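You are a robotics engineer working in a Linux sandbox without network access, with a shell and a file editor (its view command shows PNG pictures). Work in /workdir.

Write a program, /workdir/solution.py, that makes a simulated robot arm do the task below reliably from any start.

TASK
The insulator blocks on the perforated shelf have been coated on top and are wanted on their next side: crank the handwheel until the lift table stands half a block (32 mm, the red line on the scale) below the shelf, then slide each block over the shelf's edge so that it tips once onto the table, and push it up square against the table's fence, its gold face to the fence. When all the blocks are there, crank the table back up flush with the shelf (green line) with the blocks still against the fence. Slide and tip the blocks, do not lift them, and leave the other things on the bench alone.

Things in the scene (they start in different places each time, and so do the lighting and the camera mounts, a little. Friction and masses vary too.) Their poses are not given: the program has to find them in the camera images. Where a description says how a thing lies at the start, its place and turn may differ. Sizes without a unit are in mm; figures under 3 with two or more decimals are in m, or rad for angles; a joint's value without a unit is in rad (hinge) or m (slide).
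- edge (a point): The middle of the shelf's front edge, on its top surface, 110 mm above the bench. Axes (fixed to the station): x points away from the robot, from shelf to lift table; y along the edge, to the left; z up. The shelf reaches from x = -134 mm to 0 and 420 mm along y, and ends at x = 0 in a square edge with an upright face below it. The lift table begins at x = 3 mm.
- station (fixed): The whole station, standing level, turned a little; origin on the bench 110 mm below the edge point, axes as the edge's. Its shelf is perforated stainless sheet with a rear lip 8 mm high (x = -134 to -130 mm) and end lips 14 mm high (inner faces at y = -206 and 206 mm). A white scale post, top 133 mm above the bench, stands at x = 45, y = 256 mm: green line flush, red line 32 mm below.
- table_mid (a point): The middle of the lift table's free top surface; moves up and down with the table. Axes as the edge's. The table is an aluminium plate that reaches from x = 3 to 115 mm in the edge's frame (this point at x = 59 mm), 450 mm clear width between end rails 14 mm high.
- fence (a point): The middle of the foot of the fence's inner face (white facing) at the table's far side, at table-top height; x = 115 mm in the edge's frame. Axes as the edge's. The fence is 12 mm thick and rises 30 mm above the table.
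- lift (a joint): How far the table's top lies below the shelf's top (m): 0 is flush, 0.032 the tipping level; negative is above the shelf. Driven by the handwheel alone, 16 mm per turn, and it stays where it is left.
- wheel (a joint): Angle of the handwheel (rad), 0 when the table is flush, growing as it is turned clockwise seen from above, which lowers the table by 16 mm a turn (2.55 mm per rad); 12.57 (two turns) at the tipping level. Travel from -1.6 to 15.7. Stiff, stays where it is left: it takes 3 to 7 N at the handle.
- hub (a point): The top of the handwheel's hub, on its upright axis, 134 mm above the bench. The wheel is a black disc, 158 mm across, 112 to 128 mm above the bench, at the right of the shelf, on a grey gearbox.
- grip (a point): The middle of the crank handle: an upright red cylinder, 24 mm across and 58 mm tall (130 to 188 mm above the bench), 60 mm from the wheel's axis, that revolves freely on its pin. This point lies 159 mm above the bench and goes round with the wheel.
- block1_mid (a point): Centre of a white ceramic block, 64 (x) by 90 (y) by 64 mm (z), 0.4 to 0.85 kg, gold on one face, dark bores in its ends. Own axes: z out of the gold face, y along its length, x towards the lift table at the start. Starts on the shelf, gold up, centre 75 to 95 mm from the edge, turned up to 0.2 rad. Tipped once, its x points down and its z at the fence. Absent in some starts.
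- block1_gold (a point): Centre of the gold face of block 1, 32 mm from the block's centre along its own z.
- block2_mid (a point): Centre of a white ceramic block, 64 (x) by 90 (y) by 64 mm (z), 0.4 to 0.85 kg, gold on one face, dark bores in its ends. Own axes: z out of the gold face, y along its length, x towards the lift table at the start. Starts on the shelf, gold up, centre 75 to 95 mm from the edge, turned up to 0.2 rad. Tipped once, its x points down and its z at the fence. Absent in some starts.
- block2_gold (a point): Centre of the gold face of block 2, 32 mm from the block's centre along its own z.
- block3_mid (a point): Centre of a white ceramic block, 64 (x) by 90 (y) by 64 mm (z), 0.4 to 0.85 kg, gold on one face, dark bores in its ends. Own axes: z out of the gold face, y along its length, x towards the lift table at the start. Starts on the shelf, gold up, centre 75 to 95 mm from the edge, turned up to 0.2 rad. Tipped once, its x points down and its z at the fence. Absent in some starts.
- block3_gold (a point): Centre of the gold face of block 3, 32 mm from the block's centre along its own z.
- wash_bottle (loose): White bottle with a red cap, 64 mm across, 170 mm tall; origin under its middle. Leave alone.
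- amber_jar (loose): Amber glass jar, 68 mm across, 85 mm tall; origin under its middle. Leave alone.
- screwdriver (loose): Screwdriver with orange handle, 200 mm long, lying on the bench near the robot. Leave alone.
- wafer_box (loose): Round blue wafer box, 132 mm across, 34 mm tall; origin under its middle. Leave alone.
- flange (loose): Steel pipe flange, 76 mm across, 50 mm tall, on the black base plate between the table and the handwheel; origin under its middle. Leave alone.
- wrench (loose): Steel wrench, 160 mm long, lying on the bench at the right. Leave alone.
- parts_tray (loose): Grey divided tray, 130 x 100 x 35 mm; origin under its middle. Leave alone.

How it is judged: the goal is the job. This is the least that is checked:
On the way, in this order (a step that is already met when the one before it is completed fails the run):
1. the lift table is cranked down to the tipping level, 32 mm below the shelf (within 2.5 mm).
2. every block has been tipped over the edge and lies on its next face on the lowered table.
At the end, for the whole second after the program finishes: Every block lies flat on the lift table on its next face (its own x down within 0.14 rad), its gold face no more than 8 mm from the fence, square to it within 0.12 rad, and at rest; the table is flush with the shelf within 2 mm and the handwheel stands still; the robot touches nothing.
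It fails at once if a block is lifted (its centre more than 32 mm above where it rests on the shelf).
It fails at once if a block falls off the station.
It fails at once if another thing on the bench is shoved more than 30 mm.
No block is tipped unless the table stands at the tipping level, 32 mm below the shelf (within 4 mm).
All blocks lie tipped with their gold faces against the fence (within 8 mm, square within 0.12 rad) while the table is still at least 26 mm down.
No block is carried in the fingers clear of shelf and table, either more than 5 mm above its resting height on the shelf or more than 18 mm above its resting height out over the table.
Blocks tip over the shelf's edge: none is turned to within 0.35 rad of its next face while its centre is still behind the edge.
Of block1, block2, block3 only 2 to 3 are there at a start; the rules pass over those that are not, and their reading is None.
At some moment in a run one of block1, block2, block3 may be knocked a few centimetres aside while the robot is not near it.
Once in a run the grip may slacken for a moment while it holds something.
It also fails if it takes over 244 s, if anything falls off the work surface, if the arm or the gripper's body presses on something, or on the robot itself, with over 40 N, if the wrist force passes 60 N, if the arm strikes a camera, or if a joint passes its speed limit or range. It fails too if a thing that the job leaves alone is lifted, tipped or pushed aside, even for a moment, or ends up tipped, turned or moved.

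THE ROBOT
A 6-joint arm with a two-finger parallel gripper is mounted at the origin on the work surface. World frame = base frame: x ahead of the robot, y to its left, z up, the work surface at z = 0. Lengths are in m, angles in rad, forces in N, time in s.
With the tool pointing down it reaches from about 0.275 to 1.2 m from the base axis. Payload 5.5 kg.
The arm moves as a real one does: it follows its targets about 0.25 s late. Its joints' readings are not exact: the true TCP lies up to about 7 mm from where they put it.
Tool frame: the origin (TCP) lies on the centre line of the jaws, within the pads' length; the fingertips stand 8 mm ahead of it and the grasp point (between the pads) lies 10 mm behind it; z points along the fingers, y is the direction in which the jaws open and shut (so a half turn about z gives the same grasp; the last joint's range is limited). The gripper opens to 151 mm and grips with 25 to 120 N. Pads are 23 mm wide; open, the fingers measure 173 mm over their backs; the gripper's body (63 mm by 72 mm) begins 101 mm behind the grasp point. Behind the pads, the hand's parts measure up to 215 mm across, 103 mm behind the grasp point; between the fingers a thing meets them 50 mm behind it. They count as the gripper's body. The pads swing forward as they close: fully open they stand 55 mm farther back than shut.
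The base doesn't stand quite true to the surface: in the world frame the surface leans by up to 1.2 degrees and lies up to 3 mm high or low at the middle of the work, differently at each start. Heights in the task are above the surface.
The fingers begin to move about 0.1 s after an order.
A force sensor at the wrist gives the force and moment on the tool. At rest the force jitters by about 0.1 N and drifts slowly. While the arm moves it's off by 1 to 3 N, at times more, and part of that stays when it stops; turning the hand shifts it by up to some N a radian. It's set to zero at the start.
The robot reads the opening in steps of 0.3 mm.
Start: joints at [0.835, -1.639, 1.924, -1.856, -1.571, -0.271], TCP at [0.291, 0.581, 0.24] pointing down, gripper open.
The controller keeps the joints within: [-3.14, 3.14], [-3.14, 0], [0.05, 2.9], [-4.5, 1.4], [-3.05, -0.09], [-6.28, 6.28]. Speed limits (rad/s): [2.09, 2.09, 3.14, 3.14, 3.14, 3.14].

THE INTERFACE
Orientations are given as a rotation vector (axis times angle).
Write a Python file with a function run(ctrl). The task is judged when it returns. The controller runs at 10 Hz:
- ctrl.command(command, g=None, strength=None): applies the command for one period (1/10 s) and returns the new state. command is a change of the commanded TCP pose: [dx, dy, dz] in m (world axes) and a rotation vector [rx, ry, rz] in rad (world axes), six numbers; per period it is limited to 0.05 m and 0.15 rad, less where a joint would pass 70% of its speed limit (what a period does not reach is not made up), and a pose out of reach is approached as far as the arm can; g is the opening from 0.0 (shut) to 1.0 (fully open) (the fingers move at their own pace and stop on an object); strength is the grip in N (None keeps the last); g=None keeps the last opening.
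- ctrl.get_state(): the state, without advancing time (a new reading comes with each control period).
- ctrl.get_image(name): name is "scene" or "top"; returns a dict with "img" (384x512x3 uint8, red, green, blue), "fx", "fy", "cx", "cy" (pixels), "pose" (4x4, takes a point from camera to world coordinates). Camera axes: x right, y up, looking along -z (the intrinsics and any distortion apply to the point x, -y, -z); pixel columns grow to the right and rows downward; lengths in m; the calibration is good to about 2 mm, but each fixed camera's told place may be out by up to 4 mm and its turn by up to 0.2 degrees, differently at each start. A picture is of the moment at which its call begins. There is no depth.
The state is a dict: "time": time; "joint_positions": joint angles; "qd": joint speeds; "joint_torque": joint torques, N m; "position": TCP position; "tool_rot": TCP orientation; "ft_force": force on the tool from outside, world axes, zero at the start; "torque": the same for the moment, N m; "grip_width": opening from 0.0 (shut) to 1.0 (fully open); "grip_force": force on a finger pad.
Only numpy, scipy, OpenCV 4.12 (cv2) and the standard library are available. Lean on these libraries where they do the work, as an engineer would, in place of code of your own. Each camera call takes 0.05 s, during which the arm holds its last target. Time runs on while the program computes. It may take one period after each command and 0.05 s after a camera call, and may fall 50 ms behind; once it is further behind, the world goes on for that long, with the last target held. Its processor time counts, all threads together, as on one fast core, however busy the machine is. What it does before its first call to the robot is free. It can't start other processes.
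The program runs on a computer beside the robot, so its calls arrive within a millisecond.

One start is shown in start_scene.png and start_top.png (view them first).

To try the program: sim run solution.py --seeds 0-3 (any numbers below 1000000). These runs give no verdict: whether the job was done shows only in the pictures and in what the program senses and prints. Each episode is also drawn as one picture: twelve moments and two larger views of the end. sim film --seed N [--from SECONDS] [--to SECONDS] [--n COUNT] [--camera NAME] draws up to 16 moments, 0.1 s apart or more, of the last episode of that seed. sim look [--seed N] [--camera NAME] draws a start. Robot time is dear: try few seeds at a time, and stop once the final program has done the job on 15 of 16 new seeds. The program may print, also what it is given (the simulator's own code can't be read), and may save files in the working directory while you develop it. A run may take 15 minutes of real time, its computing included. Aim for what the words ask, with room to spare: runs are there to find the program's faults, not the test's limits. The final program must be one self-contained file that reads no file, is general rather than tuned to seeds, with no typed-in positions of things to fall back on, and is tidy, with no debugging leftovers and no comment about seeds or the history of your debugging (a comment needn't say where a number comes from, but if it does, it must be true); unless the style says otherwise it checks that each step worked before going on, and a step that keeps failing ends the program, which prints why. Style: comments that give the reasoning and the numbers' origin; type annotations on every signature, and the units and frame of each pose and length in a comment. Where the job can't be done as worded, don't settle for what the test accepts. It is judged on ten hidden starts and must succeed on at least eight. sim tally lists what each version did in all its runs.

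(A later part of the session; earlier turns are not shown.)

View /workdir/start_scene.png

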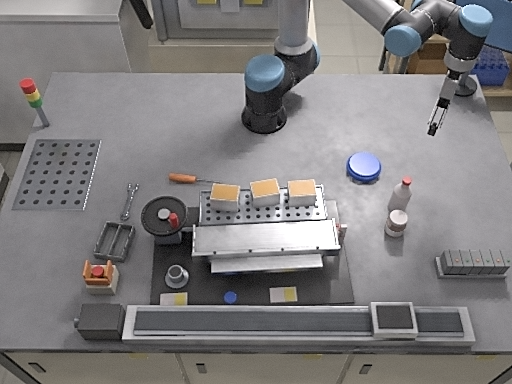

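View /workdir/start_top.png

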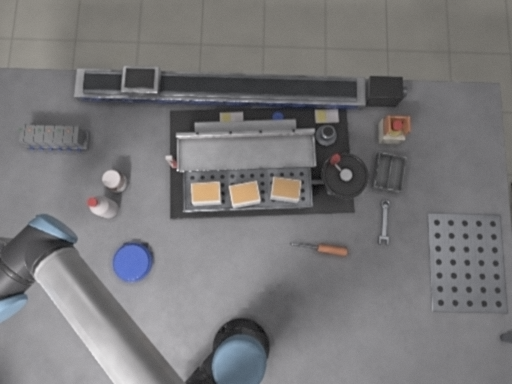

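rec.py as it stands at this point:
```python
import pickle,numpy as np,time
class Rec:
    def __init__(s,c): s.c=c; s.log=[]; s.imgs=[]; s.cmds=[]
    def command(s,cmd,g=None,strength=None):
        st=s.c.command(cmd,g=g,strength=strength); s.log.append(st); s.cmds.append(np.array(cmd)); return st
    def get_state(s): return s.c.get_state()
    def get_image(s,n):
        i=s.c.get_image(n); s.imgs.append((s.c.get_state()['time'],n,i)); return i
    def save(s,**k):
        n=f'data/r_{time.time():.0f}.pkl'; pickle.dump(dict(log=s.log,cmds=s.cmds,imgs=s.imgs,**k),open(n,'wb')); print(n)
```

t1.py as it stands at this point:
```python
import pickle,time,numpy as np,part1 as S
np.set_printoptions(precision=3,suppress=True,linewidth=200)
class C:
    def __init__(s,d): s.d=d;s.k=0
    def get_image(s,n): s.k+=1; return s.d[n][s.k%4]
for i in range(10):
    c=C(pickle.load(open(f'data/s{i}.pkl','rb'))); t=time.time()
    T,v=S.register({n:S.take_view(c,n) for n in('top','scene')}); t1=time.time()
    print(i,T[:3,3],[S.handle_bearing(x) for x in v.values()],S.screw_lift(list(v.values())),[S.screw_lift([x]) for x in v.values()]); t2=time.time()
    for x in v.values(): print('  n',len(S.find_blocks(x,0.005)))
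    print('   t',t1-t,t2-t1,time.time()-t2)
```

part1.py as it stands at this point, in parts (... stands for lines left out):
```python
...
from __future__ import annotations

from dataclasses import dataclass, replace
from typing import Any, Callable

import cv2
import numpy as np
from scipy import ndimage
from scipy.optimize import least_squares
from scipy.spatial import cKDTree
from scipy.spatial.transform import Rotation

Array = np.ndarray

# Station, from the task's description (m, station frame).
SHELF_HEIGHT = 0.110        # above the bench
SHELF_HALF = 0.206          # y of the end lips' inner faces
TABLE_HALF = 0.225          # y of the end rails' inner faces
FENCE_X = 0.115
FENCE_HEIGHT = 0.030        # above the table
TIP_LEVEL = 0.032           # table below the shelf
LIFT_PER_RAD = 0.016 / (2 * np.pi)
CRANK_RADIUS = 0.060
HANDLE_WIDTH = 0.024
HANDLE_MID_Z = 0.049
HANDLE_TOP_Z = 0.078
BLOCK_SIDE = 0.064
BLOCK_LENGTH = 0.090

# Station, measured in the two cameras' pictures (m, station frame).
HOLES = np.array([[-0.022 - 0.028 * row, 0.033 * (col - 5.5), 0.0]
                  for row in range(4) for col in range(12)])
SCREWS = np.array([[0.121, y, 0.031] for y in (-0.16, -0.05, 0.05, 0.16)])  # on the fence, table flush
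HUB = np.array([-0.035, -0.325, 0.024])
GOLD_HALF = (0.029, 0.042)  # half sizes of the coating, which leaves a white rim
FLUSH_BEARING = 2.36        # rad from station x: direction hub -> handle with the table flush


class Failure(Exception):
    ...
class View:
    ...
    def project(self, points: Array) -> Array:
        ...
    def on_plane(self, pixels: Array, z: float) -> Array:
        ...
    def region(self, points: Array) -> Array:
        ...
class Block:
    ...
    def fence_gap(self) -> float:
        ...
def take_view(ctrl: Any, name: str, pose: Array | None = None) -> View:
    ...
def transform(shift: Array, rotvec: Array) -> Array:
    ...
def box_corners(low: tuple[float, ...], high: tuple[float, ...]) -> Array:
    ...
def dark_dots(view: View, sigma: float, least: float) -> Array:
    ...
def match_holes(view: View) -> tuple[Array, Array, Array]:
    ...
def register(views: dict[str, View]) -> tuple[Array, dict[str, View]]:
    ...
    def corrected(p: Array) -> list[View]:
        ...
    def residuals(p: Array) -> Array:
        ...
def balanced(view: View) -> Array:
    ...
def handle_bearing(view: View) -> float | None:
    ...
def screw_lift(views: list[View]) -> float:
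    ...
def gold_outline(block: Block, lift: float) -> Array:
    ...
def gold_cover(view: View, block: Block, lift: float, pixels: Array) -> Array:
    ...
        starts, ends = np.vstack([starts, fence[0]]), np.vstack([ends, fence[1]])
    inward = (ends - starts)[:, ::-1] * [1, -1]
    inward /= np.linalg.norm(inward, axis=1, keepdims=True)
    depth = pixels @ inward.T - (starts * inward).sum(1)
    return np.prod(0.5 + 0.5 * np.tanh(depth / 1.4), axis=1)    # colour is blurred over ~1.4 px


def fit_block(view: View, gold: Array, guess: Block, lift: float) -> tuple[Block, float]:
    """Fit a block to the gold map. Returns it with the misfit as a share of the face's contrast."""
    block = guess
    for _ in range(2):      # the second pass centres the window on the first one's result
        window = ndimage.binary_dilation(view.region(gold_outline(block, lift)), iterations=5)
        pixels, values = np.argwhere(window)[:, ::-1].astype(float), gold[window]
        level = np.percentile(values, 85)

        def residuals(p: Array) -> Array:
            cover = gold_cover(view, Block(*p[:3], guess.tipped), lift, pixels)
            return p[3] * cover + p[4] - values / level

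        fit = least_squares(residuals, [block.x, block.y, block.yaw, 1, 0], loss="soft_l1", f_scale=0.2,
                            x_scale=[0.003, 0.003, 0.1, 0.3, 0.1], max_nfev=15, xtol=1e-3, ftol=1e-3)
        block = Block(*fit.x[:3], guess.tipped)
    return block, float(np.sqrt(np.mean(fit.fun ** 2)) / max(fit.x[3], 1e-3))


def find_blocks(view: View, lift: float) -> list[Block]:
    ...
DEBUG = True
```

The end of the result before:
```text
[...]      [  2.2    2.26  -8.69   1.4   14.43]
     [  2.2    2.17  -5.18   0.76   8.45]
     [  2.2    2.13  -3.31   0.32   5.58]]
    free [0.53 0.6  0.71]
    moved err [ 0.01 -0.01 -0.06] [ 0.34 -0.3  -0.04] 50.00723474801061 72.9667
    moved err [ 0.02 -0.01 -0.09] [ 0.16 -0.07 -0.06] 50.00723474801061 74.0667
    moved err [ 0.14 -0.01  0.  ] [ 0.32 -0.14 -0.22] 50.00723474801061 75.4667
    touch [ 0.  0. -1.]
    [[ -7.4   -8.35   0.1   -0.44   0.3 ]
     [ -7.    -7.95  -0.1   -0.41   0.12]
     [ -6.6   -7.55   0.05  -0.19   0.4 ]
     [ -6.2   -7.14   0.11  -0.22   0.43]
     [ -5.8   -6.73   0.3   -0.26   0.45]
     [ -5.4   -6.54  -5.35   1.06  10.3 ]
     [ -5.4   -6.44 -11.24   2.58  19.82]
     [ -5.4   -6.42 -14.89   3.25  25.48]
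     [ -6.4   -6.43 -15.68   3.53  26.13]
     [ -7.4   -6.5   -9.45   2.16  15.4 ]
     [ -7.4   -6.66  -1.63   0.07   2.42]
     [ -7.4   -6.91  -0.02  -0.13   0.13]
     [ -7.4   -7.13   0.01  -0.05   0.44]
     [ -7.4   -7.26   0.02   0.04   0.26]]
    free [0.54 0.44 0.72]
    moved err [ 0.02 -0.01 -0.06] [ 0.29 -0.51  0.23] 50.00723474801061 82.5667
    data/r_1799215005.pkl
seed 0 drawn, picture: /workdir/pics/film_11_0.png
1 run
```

```bash
cd /workdir; sed -i 's/\[0.121, y, 0.031\]/[0.121, y, 0.032]/; s/^FLUSH_BEARING = .*/FLUSH_BEARING = np.pi       # direction hub -> handle with the table flush, found by touching shelf and table/' part1.py
cat > part2.py <<'E'

# ---------------------------------------------------------------- moving

PERIOD = 0.1                # s
FULL_OPENING = 0.151
PAD_HALF = 0.0115           # half a pad's width, along the pushing direction
FORK_OPENING = 0.050        # two fingers this far apart push a 90 mm face square
FORK_HALF = 0.035           # centre line to a finger's back at that opening, measured between the rails
FORK_TIP = 0.004            # fingertips ahead of the TCP at that opening: 8 mm, less the pads' swing
TRAVEL_Z = 0.105            # fingertips clear of blocks, handle (78 mm) and wash bottle (60 mm)
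FAST, NEAR, CREEP = 0.30, 0.12, 0.003   # m/s. Contacts measure up to 25 N/mm, hence the creep.
YIELD = 1.5e-5              # m per N and period: a quarter of the deflection at 17 N/mm, stable with the lag


class Arm:
    """Moves the point between the fingertips in the station frame (m), tool upright."""

    def __init__(self, ctrl: Any, station: Array) -> None:
        """`station` is the station-to-world pose (4x4, m)."""
        self.ctrl = ctrl
        self.axes = Rotation.from_matrix(station[:3, :3])
        self.origin = station[:3, 3] + self.axes.apply([0, 0, FORK_TIP])    # TCP reading (world) for tips at 0
        self.state = ctrl.get_state()
        self.target = self.position()
        self.target_turn = self.axes.inv() * Rotation.from_rotvec(self.state["tool_rot"])
        self.force_zero = np.zeros(3)

    def position(self) -> Array:
        """Measured fingertip position (m, station frame)."""
        return self.axes.inv().apply(self.state["position"] - self.origin)

    def force(self) -> Array:
        """Force on the tool since the last tare (N, station axes)."""
        return self.axes.inv().apply(self.state["ft_force"]) - self.force_zero

    def opening(self) -> float:
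        """Distance between the pads (m)."""
        return self.state["grip_width"] * FULL_OPENING

    def step(self, target: Array, turn: Array = np.zeros(3), opening: float | None = None,
             strength: float | None = None) -> None:
        """One period towards `target` (m, station), turning by the rotation vector `turn` (station axes)."""
        command = np.concatenate([self.axes.apply(target - self.target), self.axes.apply(turn)])
        self.state = self.ctrl.command(command, g=None if opening is None else opening / FULL_OPENING,
                                       strength=strength)
        self.target = np.array(target)
        self.target_turn = Rotation.from_rotvec(turn) * self.target_turn

    def wait(self, periods: int, opening: float | None = None) -> None:
        """Hold still, optionally setting the opening (m)."""
        for _ in range(periods):
            self.step(self.target, opening=opening)

    def tare(self) -> None:
        """Zero the force reading; the tool must be at rest and free."""
        readings = []
        for _ in range(2):
            self.wait(1)
            readings.append(self.force())
        self.force_zero += np.mean(readings, 0)

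    def move(self, goal: Any, speed: float, yaw: float | None = None, opening: float | None = None,
             limit: float = 25.0, settle: int = 4) -> None:
        """Go straight to `goal` (m, station) with a smooth start and stop, at up to `speed` (m/s).

        `yaw` (rad) turns the jaws from lying along station y. A force over `limit` (N) backs the
        arm off and fails the move.
        """
        start, turn = self.target, np.zeros(3)
        if yaw is not None:
            turn = (Rotation.from_euler("xz", [np.pi, yaw]) * self.target_turn.inv()).as_rotvec()
        # A smoothstep peaks at 1.5 times its mean speed; 1.2 rad/s stays within the limit per period.
        seconds = 1.5 * max(np.linalg.norm(goal - start) / speed, np.linalg.norm(turn) / 1.2)
        shares = np.linspace(0, 1, int(seconds / PERIOD) + 4)
        shares = np.append(shares ** 2 * (3 - 2 * shares), np.ones(settle))
        for before, share in zip(shares, shares[1:]):
            self.step(start + share * (goal - start), turn * (share - before), opening)
            if np.linalg.norm(self.force()) > limit:
                force = self.force()
                self.step(self.position() + 0.003 * force / np.linalg.norm(force))
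                self.wait(4)
                raise Blocked(f"met {np.linalg.norm(force):.0f} N at {np.round(self.position(), 3)}")

    def travel(self, x: float, y: float, yaw: float = 0.0, opening: float = FORK_OPENING) -> None:
        """Rise to travel height, then cross to (x, y) (m, station) and set yaw (rad) and opening (m)."""
        if self.target[2] < TRAVEL_Z - 0.001:
            self.move([*self.target[:2], TRAVEL_Z], FAST, settle=1)
        self.move([x, y, TRAVEL_Z], FAST, yaw, opening)

    def touch(self, direction: Any, reach: float, threshold: float = 2.0) -> Array | None:
        """Creep along the unit vector `direction` until the force against it rises by `threshold` (N).

        Returns the position at contact (m, station) and backs off 2 mm, or returns None if there
        is nothing within `reach` (m).
        """
        direction = np.array(direction, float)
        for _ in range(int(reach / (CREEP * PERIOD))):
            self.step(self.target + direction * CREEP * PERIOD)
            if -self.force() @ direction > threshold:
                contact = self.position()
                # The target leads the arm by a millimetre, which would add some 20 N if it were left.
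                self.step(contact - 0.002 * direction)
                self.wait(2)
                return contact
        return None

    def correct(self, error: Array) -> None:
        """Take out `error` (m, station axes), the amount by which positions read too large."""
        self.origin = self.origin + self.axes.apply(error)
        self.target = self.target - error


class Blocked(Failure):
    """A move that ran into something."""


# ---------------------------------------------------------------- the job

TRIES = 3
CRANK_RATE = 0.9            # rad/s, 54 mm/s at the handle
HANDLE_GRIP_Z = 0.040       # fingertips 16 mm above the hub, so the whole pad is on the handle
LIFT_TOLERANCE = 0.0006     # a quarter of a radian of the wheel
PUSH_Z = 0.018              # over the lips (14 mm), yet below the blocks' centres so that they slide
LOOK_X = -0.150             # with the hand back here the scene camera sees the whole station
CLEARANCE = 0.010           # between finger and block on the way down
SEATED_GAP = 0.004          # half the allowed gap, and well over the camera's error
SEATED_YAW = 0.07


class Job:
    """The whole task, with what has been learnt about the station so far."""

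    def __init__(self, ctrl: Any) -> None:
        self.ctrl = ctrl
        station, views = register({name: take_view(ctrl, name) for name in ("top", "scene")})
        self.camera_poses = {name: view.pose for name, view in views.items()}   # to station, m
        self.arm = Arm(ctrl, station)
        self.lift = self.read_lift(list(views.values()))    # table below the shelf, m
        self.blocks = max((find_blocks(view, self.lift) for view in views.values()), key=len)
        self.count = len(self.blocks)
        if self.count not in (2, 3):
            raise Failure(f"{self.count} blocks seen on the shelf, where there should be 2 or 3")

    def view(self, name: str) -> View:
        """A fresh picture, with its camera placed in the station frame."""
        return take_view(self.ctrl, name, self.camera_poses[name])

    def stand_aside(self) -> None:
        """Swing the arm off to the left, out of the top camera's way."""
        self.arm.travel(LOOK_X, 0.52)

    @staticmethod
    def read_lift(views: list[View]) -> float:
        """Table depth (m): the handle's bearing gives it finely, the fence's screws tell which turn."""
        bearing = next((b for b in map(handle_bearing, views) if b is not None), None)
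        if bearing is None:
            raise Failure("the crank handle cannot be made out")
        rough, pitch = screw_lift(views), 2 * np.pi * LIFT_PER_RAD
        lift = (FLUSH_BEARING - bearing) * LIFT_PER_RAD
        lift += pitch * round((rough - lift) / pitch)
        if DEBUG: print("lift", lift, rough)
        if abs(lift - rough) > 0.005:
            raise Failure("the handle and the fence disagree on the table's height")
        return lift

    def look_at_lift(self) -> None:
        """Measure the table's depth, moving the arm out of the way if one camera is not enough."""
        self.arm.travel(LOOK_X, self.arm.target[1])
        try:
            self.lift = self.read_lift([self.view("scene")])
        except Failure:
            self.stand_aside()
            self.lift = self.read_lift([self.view("top"), self.view("scene")])

    def look_at_blocks(self) -> None:
        """Locate every block, with the top camera's help if glare or the arm hides one."""
        self.blocks = find_blocks(self.view("scene"), self.lift)
        if len(self.blocks) != self.count:
            self.stand_aside()
            tipped = [b for b in find_blocks(self.view("scene"), self.lift) if b.tipped]
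            self.blocks = sorted(tipped + find_blocks(self.view("top"), self.lift), key=lambda b: b.y)
        if len(self.blocks) != self.count:
            raise Failure(f"only {len(self.blocks)} of {self.count} blocks lie flat on shelf or table")

    def calibrate(self) -> None:
        """Touch table, fence and end rail, to take out the errors of arm (7 mm) and cameras (5 mm)."""
        arm, margin = self.arm, 0.012
        x, y, z = 0.06, -0.16, -self.lift       # the table's right end, between wheel and blocks
        arm.travel(x, y)
        for name, axis, sign, contact in (("table", 2, -1, [x, y, z]),
                                          ("fence", 0, 1, [FENCE_X - PAD_HALF, y, z + 0.01]),
                                          ("end rail", 1, -1, [x, FORK_HALF - TABLE_HALF, z + 0.005])):
            direction = sign * np.eye(3)[axis]
            arm.move(contact - margin * direction, NEAR)
            arm.tare()
            found = arm.touch(direction, 2 * margin)
            if found is None:
                raise Failure(f"the {name} is not where the cameras put it")
            arm.correct(np.eye(3)[axis] * (found - contact))
            if DEBUG: print(name, (found - contact)[axis])
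            arm.move([x, y, z + 0.01], NEAR, settle=0)

    def crank(self, goal: float) -> None:
        """Grip the handle and turn the table towards `goal` (m below the shelf).

        Stops early if the handle slips out or binds; the caller measures what was reached.
        """
        arm = self.arm

        def spoke(bearing: float) -> Array:
            return np.array([np.cos(bearing), np.sin(bearing), 0.0])

        def holding() -> bool:
            return abs(arm.opening() - HANDLE_WIDTH) < 0.004

        bearing, end = FLUSH_BEARING - np.array([self.lift, goal]) / LIFT_PER_RAD
        centre = np.append(HUB[:2], HANDLE_GRIP_Z)
        grip = centre + CRANK_RADIUS * spoke(bearing)
        arm.travel(*grip[:2])
        arm.move(grip, NEAR)
        arm.tare()
        # Close gradually and give way, so that the first pad to touch centres the hand.
        for opening in np.append(np.linspace(0.036, 0.020, 9), np.zeros(4)):
            arm.step(arm.target + YIELD * arm.force(), opening=opening, strength=40.0)
        centre += arm.target - grip

        rate, stalled = 0.0, 0
        while abs(end - bearing) > 1e-3 and stalled < 25:
            force = arm.force()
            if arm.opening() < HANDLE_WIDTH - 0.004 or np.linalg.norm(force) > 35:
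                break
            # The handle can only go round, so radial and upright forces are errors in the centre.
            outward = (arm.position() - centre) * [1, 1, 0]
            outward /= np.linalg.norm(outward)
            centre += YIELD * (force @ outward * outward + force * [0, 0, 0.6])
            if holding() and arm.state["grip_force"] > 15:
                # Speed up and slow down at 1 rad/s^2.
                rate, stalled = min(rate + PERIOD, CRANK_RATE, np.sqrt(2 * abs(end - bearing))), 0
            else:
                rate, stalled = 0.0, stalled + 1    # a slack grip would leave the handle behind
            bearing += np.clip(end - bearing, -rate * PERIOD, rate * PERIOD)
            arm.step(centre + CRANK_RADIUS * spoke(bearing))
        if DEBUG: print("crank", bearing - end, centre - HUB, arm.state["time"])
        for _ in range(4):
            arm.step(arm.target + YIELD * arm.force())
        arm.wait(6, FORK_OPENING)

    def set_lift(self, goal: float) -> None:
        """Crank until the table is seen to stand `goal` (m) below the shelf."""
        for _ in range(TRIES):
            self.crank(goal)
            self.look_at_lift()
            if abs(self.lift - goal) < LIFT_TOLERANCE:
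                return
        raise Failure(f"the table stays {self.lift * 1000:.1f} mm down instead of {goal * 1000:.0f} mm")

    @staticmethod
    def behind(block: Block) -> float:
        """Fingertip x (m) at which the fork stands clear behind the block, however it is turned."""
        rear = block.x - BLOCK_SIDE / 2 / np.cos(block.yaw) - FORK_HALF * abs(np.tan(block.yaw))
        return rear - PAD_HALF - CLEARANCE

    def tip(self, block: Block) -> None:
        """Push a block slowly over the edge; the two fingers square it on the way."""
        arm = self.arm
        x = self.behind(block)
        arm.travel(x, block.y)
        arm.move([x, block.y, PUSH_Z], NEAR, settle=2)
        # It topples under its own weight once its centre is over the edge, with its back at -32 mm.
        arm.move([-0.045 - PAD_HALF, block.y, PUSH_Z], 0.05, settle=0)
        arm.move([-0.012 - PAD_HALF, block.y, PUSH_Z], 0.025)

    def seat(self, block: Block) -> None:
        """Push a tipped block against the fence, until the fence is felt."""
        arm = self.arm
        x = self.behind(block)
        seated = FENCE_X - BLOCK_SIDE - PAD_HALF    # fingertip x with the block against the fence
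        high = 0.006                                # just clear of the shelf
        low = max(0.018 - self.lift, -0.014)        # below the fence's top, so the block cannot topple
        if arm.target[0] > x or abs(arm.target[1] - block.y) > 0.03:
            arm.travel(x, block.y)
        arm.move([x, block.y, max(high, low)], NEAR)
        arm.tare()
        arm.move([max(x, PAD_HALF + 0.006), block.y, max(high, low)], 0.05, settle=0)
        arm.move([seated - 0.012, block.y, low], 0.05, settle=0)
        arm.move([seated - 0.003, block.y, low], 0.02, settle=2)
        # Sliding takes up to about 5 N, so 9 N is the fence.
        contact = arm.touch([1, 0, 0], 0.007, threshold=9.0)
        if DEBUG: print("seat", contact is not None and contact[0] - seated, arm.state["time"])
        arm.move(arm.target - [0.006, 0, 0], NEAR, settle=0)

    def place_blocks(self) -> None:
        """Work until every block is seen against the fence, looking afresh before each push."""
        self.look_at_blocks()
        for _ in range(2 * self.count + 2 * TRIES):
            loose = [b for b in self.blocks
                     if b.tipped and (b.fence_gap() > SEATED_GAP or abs(b.yaw) > SEATED_YAW)]
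            waiting = [b for b in self.blocks if not b.tipped]
            if loose:
                self.seat(loose[0])
                self.arm.travel(LOOK_X, (waiting or loose)[0].y)
            elif waiting:
                self.tip(waiting[0])
            else:
                return
            self.look_at_blocks()
        raise Failure("the blocks will not stay against the fence")

    def run(self) -> None:
        """Lower the table, place the blocks, raise the table."""
        self.calibrate()
        self.set_lift(TIP_LEVEL)
        self.place_blocks()
        self.set_lift(0.0)
        self.place_blocks()     # in case one was knocked off the fence meanwhile


def run(ctrl: Any) -> None:
    """Do the job, or print why it could not be done."""
    try:
        Job(ctrl).run()
    except Failure as why:
        print(f"Stopped: {why}")
    else:
        print("Done: all blocks stand against the fence and the table is flush.")
E
cat > mk.sh <<'E'
cat part1.py part2.py > work.py
cat work.py > dev.py
cat >> dev.py <<'F'
import sys; sys.path.insert(0,'/workdir')
from rec import Rec
_run=run
_init=Job.__init__
J={}
def init(self,c): J['j']=self; _init(self,c)
Job.__init__=init
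def run(c):
    c=Rec(c)
    try: _run(c)
    finally: j=J['j']; c.save(poses=j.camera_poses,axes=j.arm.axes.as_matrix(),origin=j.arm.origin)
F
E
sh mk.sh; sim run dev.py --seeds 1-1
```

```text
seed 1: ran (53.7 s, 0.7 s of it while the program computed)
  peaks (forces smoothed over 0.04 s; joint_speed as a share of its limit): {'wrist_N': 14.31, 'joint_speed': 0.36}
  printed:
    lift 0.002546380470302153 0.003000000000000007
       fit (163, 211) 0.45 [-81.272 128.91    0.138   0.   ] 0.077
       fit (248, 214) 0.44 [ -75.025 -136.56    -0.174    0.   ] 0.084
       fit (203, 212) 0.43 [-7.9387e+01  4.6390e+00 -4.8000e-02  0.0000e+00] 0.072
       fit (264, 166) 0.45 [ -74.847 -136.554   -0.171    0.   ] 0.069
       fit (305, 168) 0.36 [-7.8978e+01  3.6290e+00 -5.3000e-02  0.0000e+00] 0.078
       fit (341, 171) 0.18 [-7.8978e+01  1.2717e+02  8.8000e-02  0.0000e+00] 0.162
    table 0.006517078376150569
    fence 0.0017809989598549375
    end rail -0.00634468007047001
    crank 0.0 [ 4.07200907e-05 -2.69588633e-03  1.64191020e-02] 44.075
    lift 0.031881968604171806 0.032250000000000036
       fit (264, 166) 0.45 [ -75.329 -136.751   -0.17     0.   ] 0.093
       fit (315, 167) 0.34 [-8.8614e+01  3.7104e+01  3.3000e-02  0.0000e+00] 0.137
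       fit (342, 171) 0.19 [-7.73130e+01  1.22215e+02  6.90000e-02  0.00000e+00] 0.472
       fit (353, 173) 0.08 [-7.7323e+01  1.2278e+02  6.7000e-02  0.0000e+00] 0.401
       fit (264, 166) 0.45 [ -74.891 -136.595   -0.174    0.   ] 0.071
       fit (315, 167) 0.33 [-8.8536e+01  3.7184e+01  2.7000e-02  0.0000e+00] 0.144
       fit (341, 171) 0.18 [-7.77570e+01  1.21792e+02  5.50000e-02  0.00000e+00] 0.488
       fit (353, 172) 0.08 [-7.77030e+01  1.22626e+02  4.70000e-02  0.00000e+00] 0.406
       fit (163, 210) 0.45 [-8.08260e+01  1.28584e+02  1.08000e-01  0.00000e+00] 0.219
       fit (248, 214) 0.44 [ -74.889 -136.479   -0.176    0.   ] 0.086
       fit (192, 215) 0.44 [-8.8943e+01  3.9338e+01  2.5000e-02  0.0000e+00] 0.206
       fit (178, 212) 0.27 [-84.454  83.339  -0.169   0.   ] 0.528
       fit (152, 212) 0.18 [-8.0823e+01  1.2866e+02  1.0800e-01  0.0000e+00] 0.219
    Stopped: only 1 of 3 blocks lie flat on shelf or table
    data/r_1799215169.pkl
seed 1 drawn, picture: /workdir/pics/film_12_1.png
1 run
```

View /workdir/pics/film_12_1.png

```bash
cd /workdir; cat > lg.py <<'E'
import pickle,sys,numpy as np
np.set_printoptions(precision=1,suppress=True,linewidth=200,threshold=100000)
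d=pickle.load(open(sys.argv[1],'rb'));a,b,k=float(sys.argv[2]),float(sys.argv[3]),int(sys.argv[4])
A=d['axes']
print(np.array([[s['time'],*((s['position']-d['origin'])@A*1e3),*(s['ft_force']@A),*(s['torque']@A*10),s['grip_width']*151,s['grip_force']] for s in d['log'] if a<=s['time']<=b])[::k])
E
python3 lg.py data/r_1799215169.pkl 25 45 3
python3 - <<'E'
import pickle,cv2,numpy as np
d=pickle.load(open('/workdir/data/r_1799215169.pkl','rb'))
L={n:i['img'] for t,n,i in d['imgs']}
cv2.imwrite('/workdir/all.png',cv2.resize(np.vstack([L['scene'][130:250,220:400],L['top'][140:260,120:300]]),None,fx=5,fy=5,interpolation=cv2.INTER_CUBIC)[...,::-1])
E
```

View /workdir/all.png

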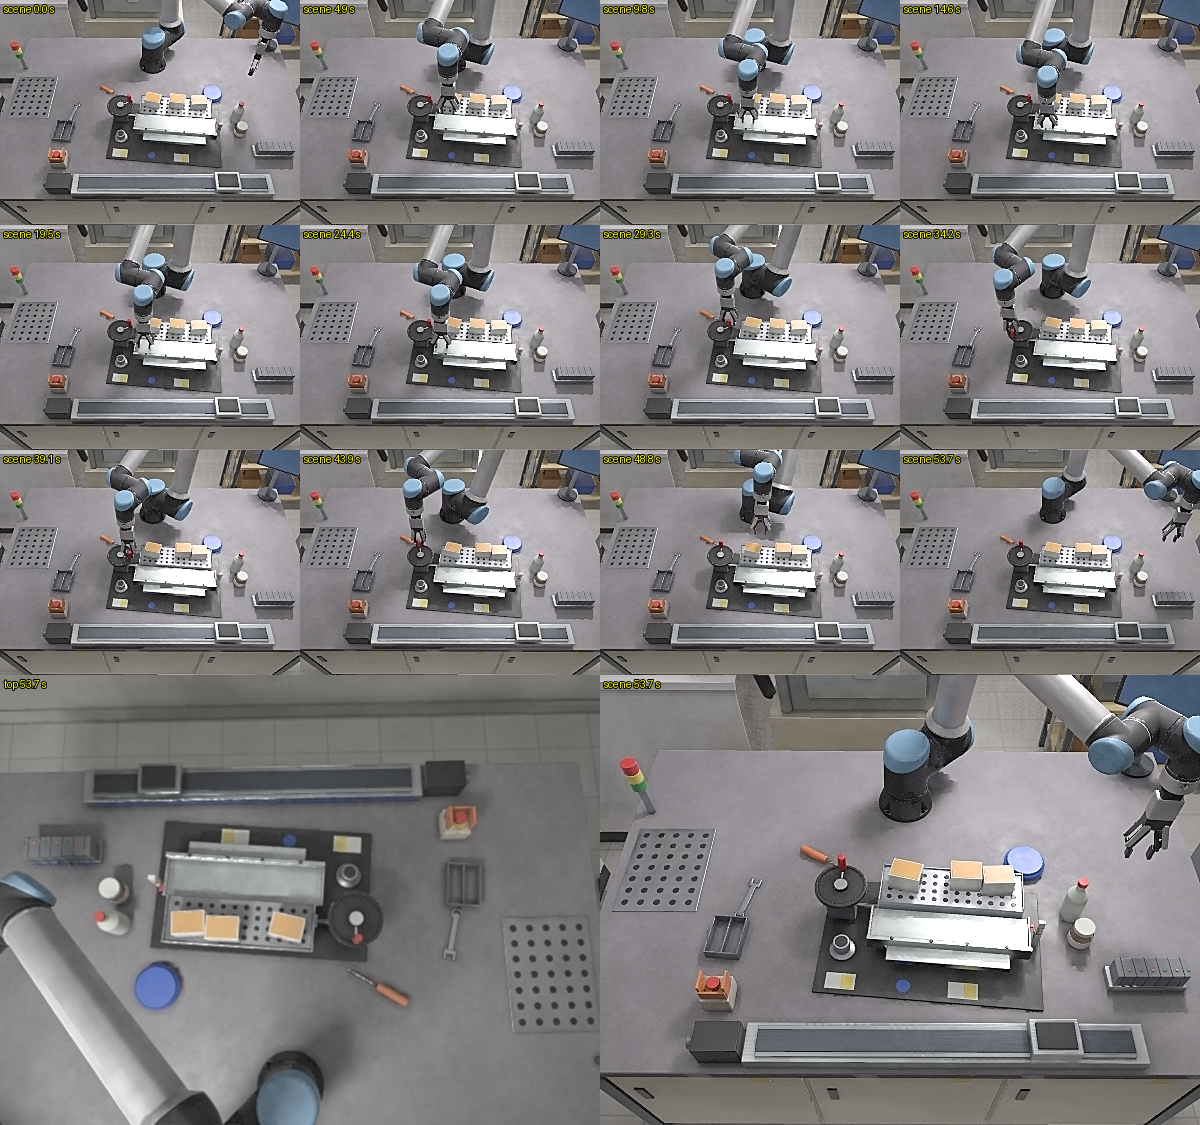

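```text
[[  25.1   60.  -175.4    4.7    0.2   -0.     0.4   -0.3   -0.6    0.    50.     0. ]
 [  25.4   59.9 -162.8    9.1   -0.7    0.9   -1.2    0.2   -0.6    0.    50.     0. ]
 [  25.7   60.3 -160.4   42.5    0.5   -0.4   -1.    -0.1   -0.6    0.1   50.     0. ]
 [  26.    60.7 -160.2   89.5   -0.2    0.4    0.6   -0.2   -0.7   -0.1   50.     0. ]
 [  26.3   55.3 -164.5  103.3    1.3    0.3   -0.1    0.9   -1.7    0.    50.     0. ]
 [  26.6   24.7 -192.6  105.1   -0.3    0.6   -1.3    0.4   -1.2    0.1   50.     0. ]
 [  26.9  -22.  -235.2  105.5   -1.9    0.5    0.2   -0.7   -0.1    0.1   50.     0. ]
 [  27.2  -57.1 -266.   105.3   -0.9   -0.    -0.1   -1.3    0.6    0.1   50.     0. ]
 [  27.5  -66.2 -273.6  105.    -0.5    0.2   -0.3   -0.4   -0.3    0.    50.     0. ]
 [  27.8  -67.2 -274.5  102.6   -0.5    0.2    0.7   -0.3   -0.6    0.    50.     0. ]
 [  28.1  -67.3 -274.6   86.9    0.3    0.3    0.3   -0.2   -0.5    0.    50.     0. ]
 [  28.4  -67.3 -274.6   63.    -0.2   -0.6   -0.    -0.2   -0.6    0.    50.     0. ]
 [  28.7  -67.4 -274.5   45.1   -0.4   -0.1   -0.4   -0.2   -0.5    0.    50.     0. ]
 [  29.   -67.4 -274.5   40.6   -0.     0.5   -0.1   -0.2   -0.6    0.1   50.     0. ]
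 [  29.3  -67.4 -274.5   40.    -0.     0.6   -0.1   -0.2   -0.6    0.1   50.     0. ]
 [  29.6  -67.4 -274.5   40.     0.     0.6   -0.    -0.2   -0.5    0.1   32.1    0. ]
 [  29.9  -67.4 -274.6   40.     0.    -0.5   -0.3   -4.1   -0.6    0.1   26.     0.5]
 [  30.2  -67.2 -275.2   40.5   -1.7   -4.7    3.6  -20.5    5.3    0.2   22.3   39.5]
 [  30.5  -67.2 -275.3   40.5   -0.7   -3.     3.1  -14.8    2.3    0.1   22.3   39.4]
 [  30.8  -66.7 -274.9   40.5   -3.9   -3.     3.7  -14.2   11.4    0.2   22.3   39.4]
 [  31.1  -62.5 -272.6   40.5   -3.9   -2.4    3.2  -10.    14.9    0.1   22.3   39.4]
 [  31.4  -53.3 -268.7   40.5   -5.7    0.5    5.7    1.3   19.7    0.    22.3   39.5]
 [  31.7  -39.  -266.    40.5   -5.4    3.4    4.    12.2   19.2    0.    22.3   39.7]
 [  32.   -23.2 -266.9   40.6   -4.7    4.8    3.9   16.1   15.3   -0.    22.3   39.7]
 [  32.3   -8.2 -272.    40.6   -4.6    4.9    3.7   19.8   13.8   -0.1   22.9   27.6]
 [  32.6    5.2 -281.    40.8   -2.1    5.2    2.3   19.9    6.6   -0.2   22.3   43.1]
 [  32.9   15.6 -293.2   40.9   -0.5    6.3    3.    21.9   -0.4   -0.1   22.3   43.1]
 [  33.2   22.4 -307.7   41.     1.9    6.5    1.2   22.2  -10.2   -0.2   22.3   43. ]
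 [  33.5   25.1 -323.5   41.1    5.2    5.7   -1.8   19.   -21.9   -0.3   22.3   42.7]
 [  33.8   23.6 -339.5   41.1    8.1    3.9   -3.4   11.7  -29.7   -0.1   22.3   42.5]
 [  34.1   17.9 -354.6   41.1    8.6    1.    -3.9    3.1  -32.4   -0.1   22.3   42.4]
 [  34.4    8.3 -367.6   41.1    7.6   -1.6   -3.7   -5.   -31.5   -0.    22.3   42.4]
 [  34.7   -4.3 -377.6   41.1    7.4   -3.6   -4.   -13.8  -29.7   -0.1   22.3   42.3]
 [  35.   -19.1 -383.8   41.     6.3   -5.6   -3.7  -21.2  -25.3    0.    22.3   42.3]
 [  35.3  -35.  -385.9   41.     4.3   -7.    -4.4  -28.9  -19.     0.1   22.3   42.4]
 [  35.6  -50.9 -383.7   40.9    2.2   -9.2   -3.6  -35.7  -10.3    0.1   22.3   42.4]
 [  35.9  -65.6 -377.4   40.8   -0.9   -9.8   -2.2  -40.3    1.     0.2   22.3   42.5]
 [  36.2  -78.1 -367.3   40.7   -4.6  -10.7   -0.8  -41.1   14.3    0.2   22.3   42.7]
 [  36.5  -87.5 -354.3   40.6   -7.2   -9.8    2.   -36.6   26.1    0.2   22.3   42.9]
 [  36.8  -93.1 -339.3   40.6   -9.3   -6.9    3.9  -28.5   36.6    0.3   22.3   43.2]
 [  37.1  -94.5 -323.2   40.5  -12.    -4.8    6.6  -17.6   44.3    0.2   22.3   43.4]
 [  37.4  -91.6 -307.4   40.5  -11.7    0.1    6.3   -6.4   42.3    0.2   22.3   43.4]
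 [  37.7  -84.6 -292.9   40.5   -9.8    1.     4.6    1.3   36.4    0.1   22.3   43.4]
 [  38.   -74.1 -280.9   40.5  -10.     3.8    4.2   11.4   34.7    0.    22.3   43.3]
 [  38.3  -60.7 -272.1   40.6   -7.3    6.3    4.2   23.4   31.6   -0.1   22.3   43.4]
 [  38.6  -45.4 -267.2   40.6   -6.6   10.     3.3   35.    24.9   -0.1   22.3   43.4]
 [  38.9  -29.5 -266.4   40.7   -4.2   11.5    1.7   44.3   14.2   -0.2   22.3   43.3]
 [  39.2  -13.8 -269.9   40.8   -0.7   13.8    0.6   50.3    0.6   -0.3   22.3   43.1]
 [  39.5    0.3 -277.6   40.9    2.7   14.3   -2.3   49.7  -13.6   -0.4   22.3   42.8]
 [  39.8   11.9 -288.7   40.9    6.2   12.6   -3.1   44.3  -26.4   -0.4   22.3   42.6]
 [  40.1   20.2 -302.6   41.     8.6    9.1   -4.9   35.3  -37.    -0.4   22.3   42.4]
 [  40.4   24.5 -318.3   41.1   11.4    6.7   -5.    24.1  -44.2   -0.2   22.3   42.3]
 [  40.7   24.4 -334.5   41.1   11.4    3.1   -5.7   11.8  -45.1   -0.2   22.3   42.3]
 [  41.    20.  -350.1   41.1   11.6    1.    -3.3    1.3  -42.8   -0.1   22.3   42.3]
 [  41.3   11.5 -363.8   41.1   10.8   -1.6   -4.    -9.3  -40.5    0.    22.3   42.4]
 [  41.6   -0.3 -374.8   41.1    9.2   -5.5   -3.8  -19.6  -36.7    0.    22.3   42.4]
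 [  41.9  -14.6 -382.2   41.     7.8   -7.8   -4.4  -28.3  -30.2   -0.    22.3   42.4]
 [  42.2  -30.3 -385.6   41.     5.5   -9.5   -3.5  -36.9  -22.     0.1   22.3   42.4]
 [  42.5  -46.4 -384.7   40.9    3.5  -11.6   -3.6  -43.2  -11.2    0.3   22.3   42.5]
 [  42.8  -61.5 -379.5   40.8   -0.6  -12.6   -1.9  -47.2    1.5    0.2   22.3   42.6]
 [  43.1  -74.8 -370.5   40.7   -4.5  -13.3   -0.   -47.1   15.7    0.2   22.3   42.8]
 [  43.4  -85.2 -358.2   40.6   -7.9  -11.     3.6  -41.6   27.9    0.2   22.3   43. ]
 [  43.7  -91.7 -344.5   40.6   -9.2   -8.5    4.6  -31.    33.4    0.2   22.3   43.2]
 [  44.   -94.3 -333.8   40.6   -5.6   -5.3    3.1  -21.2   20.     0.1   22.3   43.1]
 [  44.3  -94.8 -329.    40.6   -1.    -4.3   -0.7  -18.1    1.     0.1   22.3   42.8]
 [  44.6  -94.9 -328.4   40.6    1.2   -4.4   -2.   -17.8   -5.9    0.1   22.3   42.6]
 [  44.9  -95.1 -328.    40.5   -0.2    0.    -0.3   -0.3   -0.5   -0.    50.     0. ]]
```

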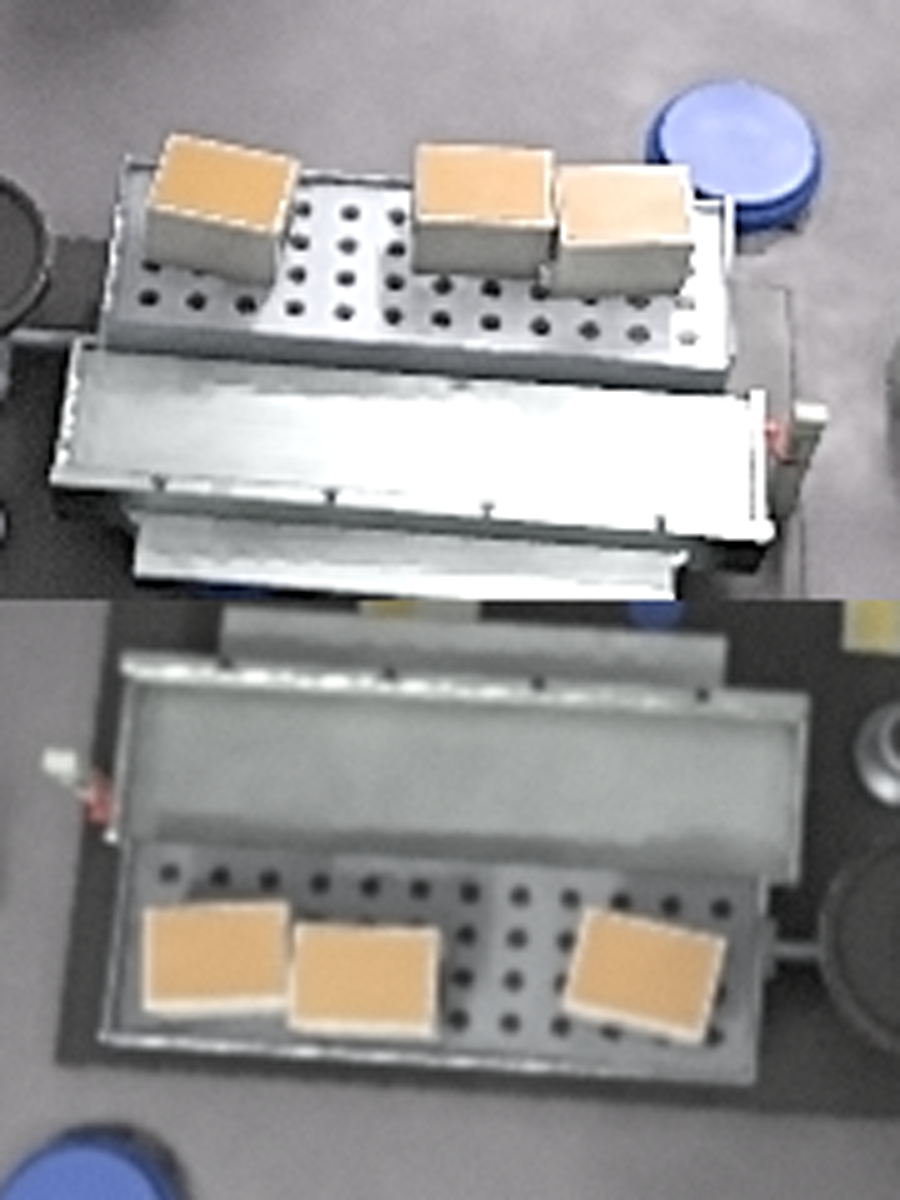

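```bash
cd /workdir; python3 - <<'E'
s=open('part1.py').read()
a=s.index('def fit_block(');
s=s[:a]+'''def fit_block(view: View, gold: Array, guess: Block, lift: float) -> tuple[Block, Array, float]:
    """Fit a block to the gold map, with the table `lift` (m) below the shelf.

    Returns the block, the part of the map it explains, and the misfit as a share of its contrast.
    """
    block = guess
    for _ in range(2):      # the second pass centres the window on the first one's result
        window = cv2.dilate(view.region(gold_outline(block, lift)).astype(np.uint8), np.ones((9, 9))) > 0
        pixels, values = np.argwhere(window)[:, ::-1].astype(float), gold[window]
        level = max(np.percentile(values, 85), 0.02)

        def residuals(p: Array) -> Array:
            cover = gold_cover(view, Block(*p[:3], guess.tipped), lift, pixels)
            return p[3] * cover + p[4] - values / level

        # Bounded to 40 mm and 0.7 rad a pass, so that a fit to stray colour cannot leave the picture.
        start, room = np.array([block.x, block.y, block.yaw, 1, 0]), np.array([0.04, 0.04, 0.7, 0.9, 0.5])
        fit = least_squares(residuals, start, bounds=(start - room, start + room), loss="soft_l1", f_scale=0.2,
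                            x_scale=[0.003, 0.003, 0.1, 0.3, 0.1], max_nfev=15, xtol=1e-3, ftol=1e-3)
        block = Block(*fit.x[:3], guess.tipped)
    explained = np.zeros_like(gold)
    explained[window] = level * fit.x[3] * gold_cover(view, block, lift, pixels)
    return block, explained, float(np.sqrt(np.mean(fit.fun ** 2)) / fit.x[3])


def find_blocks(view: View, lift: float) -> list[Block]:
    """The blocks whose gold face fits one of the two resting poses, ordered from right to left."""
    r, g, b = np.moveaxis(balanced(view), 2, 0)
    # Gold's green lies a little over half way from its blue to its red; orange and red have less.
    gold = np.clip(np.minimum(r - b, 5 * (g - b) - 1.5 * (r - b)) / ((r + g + b) / 3 + 10), 0, None)
    unclaimed = view.region(box_corners((-0.135, -0.22, 0.02), (0.115, 0.22, BLOCK_SIDE))).astype(np.uint8)
    found = []
    for _ in range(5):      # three blocks, and two tries to spare for stray colour
        _, peak, _, pixel = cv2.minMaxLoc(cv2.GaussianBlur(gold * unclaimed, (0, 0), 5))
        if peak < 0.04:
            break
        cv2.circle(unclaimed, pixel, 9, 0, -1)
        guesses = []
        x, y, _ = view.on_plane(np.array(pixel, float), BLOCK_SIDE)
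        if x < 0.01:
            guesses.append(Block(x, y, 0.0, False))
        x, y, _ = view.on_plane(np.array(pixel, float), 0.04 - lift)
        if 0.05 < x < view.pose[0, 3]:      # only a camera beyond the fence sees a tipped face
            guesses.append(Block(min(x, FENCE_X) - BLOCK_SIDE / 2, y, 0.0, True))
        if guesses:
            block, explained, _ = min((fit_block(view, gold, guess, lift) for guess in guesses),
                                      key=lambda fit: fit[2])
            found.append((block, explained))
            gold = gold - explained
            unclaimed[explained > 0.05 * explained.max()] = 0

    # Blocks may touch, so judge each one only with the others' faces taken out of the map.
    blocks: list[Block] = []
    for block, explained in found:
        gold = gold + explained
        block, explained, misfit = fit_block(view, gold, block, lift)
        gold = gold - explained
        if DEBUG: print("   fit", np.round([block.x*1e3, block.y*1e3, block.yaw*100, block.tipped], 1).tolist(), round(float(explained.max()), 2), round(misfit, 3))
        low, high = (0.025, 0.090) if block.tipped else (-0.110, 0.0)     # where a centre can be
        apart = all(np.hypot(block.x - b.x, block.y - b.y) > 0.055 for b in blocks)
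        if misfit < 0.17 and low < block.x < high and abs(block.y) < 0.19 and apart:
            blocks.append(block)
    return sorted(blocks, key=lambda block: block.y)

DEBUG = True
'''
s=s.replace("from scipy.optimize import least_squares","from scipy.optimize import least_squares, minimize")
open('part1.py','w').write(s)
s=open('part2.py').read()
s=s.replace('''PUSH_Z = 0.018              # over the lips (14 mm), yet below the blocks' centres so that they slide
''','''PUSH_Z = 0.028              # below a block's centre, so it slides; only the slim pads pass its neighbours
LANE_PITCH = BLOCK_LENGTH + 0.014   # blocks this far apart topple without brushing each other
LANE_LIMIT = SHELF_HALF - BLOCK_LENGTH / 2 - 0.008      # keeps a block off the end lips
SLANT = 0.45                # sideways per forward travel in a push: 24 degrees, within the pads' friction
SQUARED_X = -0.020          # a block's centre, from where it is pushed straight over the edge
''')
s=s.replace('''    def tip(self, block: Block) -> None:
        """Push a block slowly over the edge; the two fingers square it on the way."""
        arm = self.arm
        x = self.behind(block)
        arm.travel(x, block.y)
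        arm.move([x, block.y, PUSH_Z], NEAR, settle=2)
        # It topples under its own weight once its centre is over the edge, with its back at -32 mm.
        arm.move([-0.045 - PAD_HALF, block.y, PUSH_Z], 0.05, settle=0)
        arm.move([-0.012 - PAD_HALF, block.y, PUSH_Z], 0.025)
''','''    def lane(self, block: Block) -> float:
        """The y (m) at which to tip a block, so that all have room with the least sideways travel."""
        now = np.array([b.y for b in self.blocks])
        room = np.array([0.0 if b.tipped else SLANT * max(SQUARED_X - b.x, 0.0) for b in self.blocks])

        def cost(shift_mm: Array) -> float:
            y = now + shift_mm / 1000
            crowding = np.concatenate([LANE_PITCH - np.diff(y), np.abs(y) - LANE_LIMIT]).clip(0) * 1000
            return shift_mm @ shift_mm + 50 * crowding @ crowding

        shifts = minimize(cost, np.zeros(len(now)), bounds=np.column_stack([-room, room]) * 1000).x / 1000
        return block.y + shifts[self.blocks.index(block)]

    def tip(self, block: Block) -> None:
        """Push a block slowly over the edge; the two fingers square it and steer it on the way."""
        arm = self.arm
        x, lane = self.behind(block), self.lane(block)
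        back = BLOCK_SIDE / 2 + PAD_HALF    # from the block's centre to the fingertips
        if DEBUG: print("tip", block.y, lane, arm.state["time"])
        arm.travel(x, block.y)
        arm.move([x, block.y, PUSH_Z], NEAR, settle=2)
        arm.move([block.x - back, block.y, PUSH_Z], 0.05, settle=0)
        arm.move([max(block.x, SQUARED_X) - back, lane, PUSH_Z], 0.05, settle=0)
        # It topples under its own weight once its centre is over the edge; go 20 mm past that.
        arm.move([0.020 - back, lane, PUSH_Z], 0.025)
''')
s=s.replace('''            waiting = [b for b in self.blocks if not b.tipped]
''','''            # The foremost block first: it cannot catch on a neighbour's corner.
            waiting = sorted((b for b in self.blocks if not b.tipped), key=lambda b: -b.x)
''')
open('part2.py','w').write(s)
E
sh mk.sh; cat > t2.py <<'E'
import pickle,sys,numpy as np,work as S,time
d=pickle.load(open(sys.argv[1],'rb'))
class C:
    def get_image(s,n): return s.q.pop(0)[2]
c=C();c.q=list(d['imgs'])
while c.q:
    t,n,_=c.q[0]; v=S.take_view(c,n,d['poses'][n]); t0=time.time();print(t,n); print(len(S.find_blocks(v,0.032 if t>20 else 0.005)),time.time()-t0)
E
python3 t2.py data/r_1799215169.pkl; python3 t1.py | grep -E "  n|fit" | head -40; sim run dev.py --seeds 1-1
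```

```text
0.05 top
   fit [-81.3, 128.9, 13.8, 0.0] 0.46 0.079
   fit [-75.0, -136.6, -17.4, 0.0] 0.45 0.083
   fit [-79.4, 4.6, -4.8, 0.0] 0.44 0.073
3 0.15297794342041016
0.2 scene
   fit [-74.8, -136.6, -17.1, 0.0] 0.53 0.068
   fit [-79.0, 3.6, -5.3, 0.0] 0.42 0.079
   fit [-79.0, 127.2, 9.0, 0.0] 0.21 0.163
3 0.11493539810180664
46.725 scene
   fit [-75.3, -136.7, -17.2, 0.0] 0.52 0.092
   fit [-88.8, 36.6, 2.9, 0.0] 0.39 0.091
   fit [-77.3, 126.3, 5.0, 0.0] 0.21 0.169
3 0.11702156066894531
46.875 scene
   fit [-75.3, -136.7, -17.1, 0.0] 0.52 0.092
   fit [-88.7, 36.5, 2.8, 0.0] 0.39 0.091
   fit [-77.3, 126.2, 4.9, 0.0] 0.21 0.17
2 0.11691927909851074
51.9917 scene
   fit [-74.9, -136.6, -17.4, 0.0] 0.53 0.07
   fit [-88.6, 36.6, 2.2, 0.0] 0.39 0.097
   fit [-77.6, 126.2, 3.2, 0.0] 0.21 0.189
2 0.11359024047851562
52.2 top
   fit [-80.9, 129.4, 10.4, 0.0] 0.46 0.086
   fit [-74.9, -136.5, -17.6, 0.0] 0.46 0.085
   fit [-89.0, 38.5, 2.5, 0.0] 0.45 0.089
3 0.12615251541137695
   fit [-76.3, 7.8, 1.0, 0.0] 0.41 0.077
   fit [-80.2, 122.0, 13.6, 0.0] 0.41 0.075
  n 2
   fit [-76.0, 7.3, 1.4, 0.0] 0.53 0.06
   fit [-78.5, 121.5, 9.2, 0.0] 0.49 0.102
  n 2
   fit [-83.5, 9.8, 16.9, 0.0] 0.43 0.08
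   fit [-74.6, 127.0, -13.2, 0.0] 0.43 0.078
   fit [-82.0, -132.6, -3.2, 0.0] 0.42 0.081
  n 3
   fit [-74.9, 127.1, -13.6, 0.0] 0.51 0.066
   fit [-84.6, 10.2, 16.5, 0.0] 0.4 0.072
   fit [-81.6, -132.2, -3.0, 0.0] 0.23 0.083
  n 3
   fit [-80.7, -120.8, -13.9, 0.0] 0.44 0.086
   fit [-83.4, 10.9, 9.3, 0.0] 0.44 0.082
  n 2
   fit [-84.0, 11.5, 9.7, 0.0] 0.59 0.068
   fit [-81.6, -120.7, -14.3, 0.0] 0.58 0.074
  n 2
   fit [-81.2, 129.0, 13.8, 0.0] 0.46 0.078
   fit [-75.0, -136.5, -17.2, 0.0] 0.45 0.082
   fit [-79.4, 4.6, -4.8, 0.0] 0.44 0.072
  n 3
   fit [-74.8, -136.6, -17.1, 0.0] 0.53 0.068
   fit [-79.0, 3.6, -5.4, 0.0] 0.42 0.078
   fit [-78.9, 127.2, 8.1, 0.0] 0.21 0.163
  n 3
   fit [-92.7, -131.5, -12.9, 0.0] 0.43 0.088
   fit [-92.6, -3.0, 5.7, 0.0] 0.42 0.081
  n 2
   fit [-92.2, -2.7, 5.3, 0.0] 0.6 0.074
   fit [-92.3, -131.5, -13.2, 0.0] 0.58 0.072
  n 2
   fit [-89.2, -121.6, 12.9, 0.0] 0.42 0.086
   fit [-86.1, -5.5, -9.8, 0.0] 0.41 0.085
   fit [-85.6, 130.2, 10.7, 0.0] 0.4 0.081
  n 3
   fit [-88.9, -121.7, 12.2, 0.0] 0.58 0.08
   fit [-85.6, -5.2, -10.3, 0.0] 0.57 0.076
seed 1: ran (113.92 s, 1.27 s of it while the program computed)
  peaks (forces smoothed over 0.04 s; joint_speed as a share of its limit): {'wrist_N': 15.38, 'joint_speed': 0.36}
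  printed:
    lift 0.002546380470302153 0.003000000000000007
       fit [-81.3, 128.9, 13.8, 0.0] 0.46 0.079
       fit [-75.0, -136.6, -17.4, 0.0] 0.45 0.083
       fit [-79.4, 4.6, -4.8, 0.0] 0.44 0.073
       fit [-74.8, -136.6, -17.1, 0.0] 0.53 0.068
       fit [-79.0, 3.6, -5.3, 0.0] 0.42 0.079
       fit [-79.0, 127.2, 9.0, 0.0] 0.21 0.163
    table 0.006517078376150569
    fence 0.0017809989598549375
    end rail -0.00634468007047001
    crank 0.0 [ 4.07200907e-05 -2.69588633e-03  1.64191020e-02] 44.075
    lift 0.031881968604171806 0.032250000000000036
       fit [-75.3, -136.7, -17.1, 0.0] 0.52 0.092
       fit [-88.7, 36.5, 2.8, 0.0] 0.39 0.091
       fit [-77.3, 126.2, 4.9, 0.0] 0.21 0.17
       fit [-74.9, -136.6, -17.4, 0.0] 0.53 0.07
       fit [-88.6, 36.6, 2.2, 0.0] 0.39 0.097
       fit [-77.6, 126.2, 3.2, 0.0] 0.21 0.189
       fit [-80.9, 129.4, 10.4, 0.0] 0.46 0.086
       fit [-74.9, -136.5, -17.6, 0.0] 0.46 0.085
       fit [-89.0, 38.5, 2.5, 0.0] 0.45 0.089
    tip -0.13647866658692995 -0.13647866658692995 51.9417
       fit [-89.4, 36.2, 2.3, 0.0] 0.39 0.094
       fit [-77.6, 124.9, 1.4, 0.0] 0.19 0.192
       fit [83.3, -130.1, -0.6, 1.0] 0.5 0.071
       fit [-89.4, 36.2, 2.6, 0.0] 0.39 0.096
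       fit [-77.9, 125.1, 2.1, 0.0] 0.2 0.185
       fit [83.2, -130.0, -0.3, 1.0] 0.5 0.068
       fit [-80.8, 129.4, 10.6, 0.0] 0.46 0.087
       fit [-88.9, 38.5, 2.7, 0.0] 0.44 0.091
    tip 0.1294071537580969 0.1358833122665793 68.4333
       fit [-89.4, 35.7, 1.7, 0.0] 0.37 0.095
       fit [83.5, -129.6, -0.6, 1.0] 0.5 0.075
       fit [83.1, 133.9, -0.3, 1.0] 0.49 0.112
    tip 0.03566618602865748 0.03003822449166362 78.775
       fit [83.4, -129.7, -0.0, 1.0] 0.51 0.071
       fit [83.4, 32.8, -0.1, 1.0] 0.53 0.119
       fit [83.6, 133.4, 0.4, 1.0] 0.51 0.105
    crank 0.0 [0.00037902 0.00099106 0.01703643] 109.5833
    lift 0.00016516427744934275 -0.0004999999999999961
       fit [83.2, 32.7, -0.0, 1.0] 0.51 0.081
       fit [83.4, -129.6, -1.9, 1.0] 0.48 0.055
       fit [83.7, 133.5, -0.9, 1.0] 0.49 0.092
    Done: all blocks stand against the fence and the table is flush.
    data/r_1799215402.pkl
seed 1 drawn, picture: /workdir/pics/film_13_1.png
1 run
```

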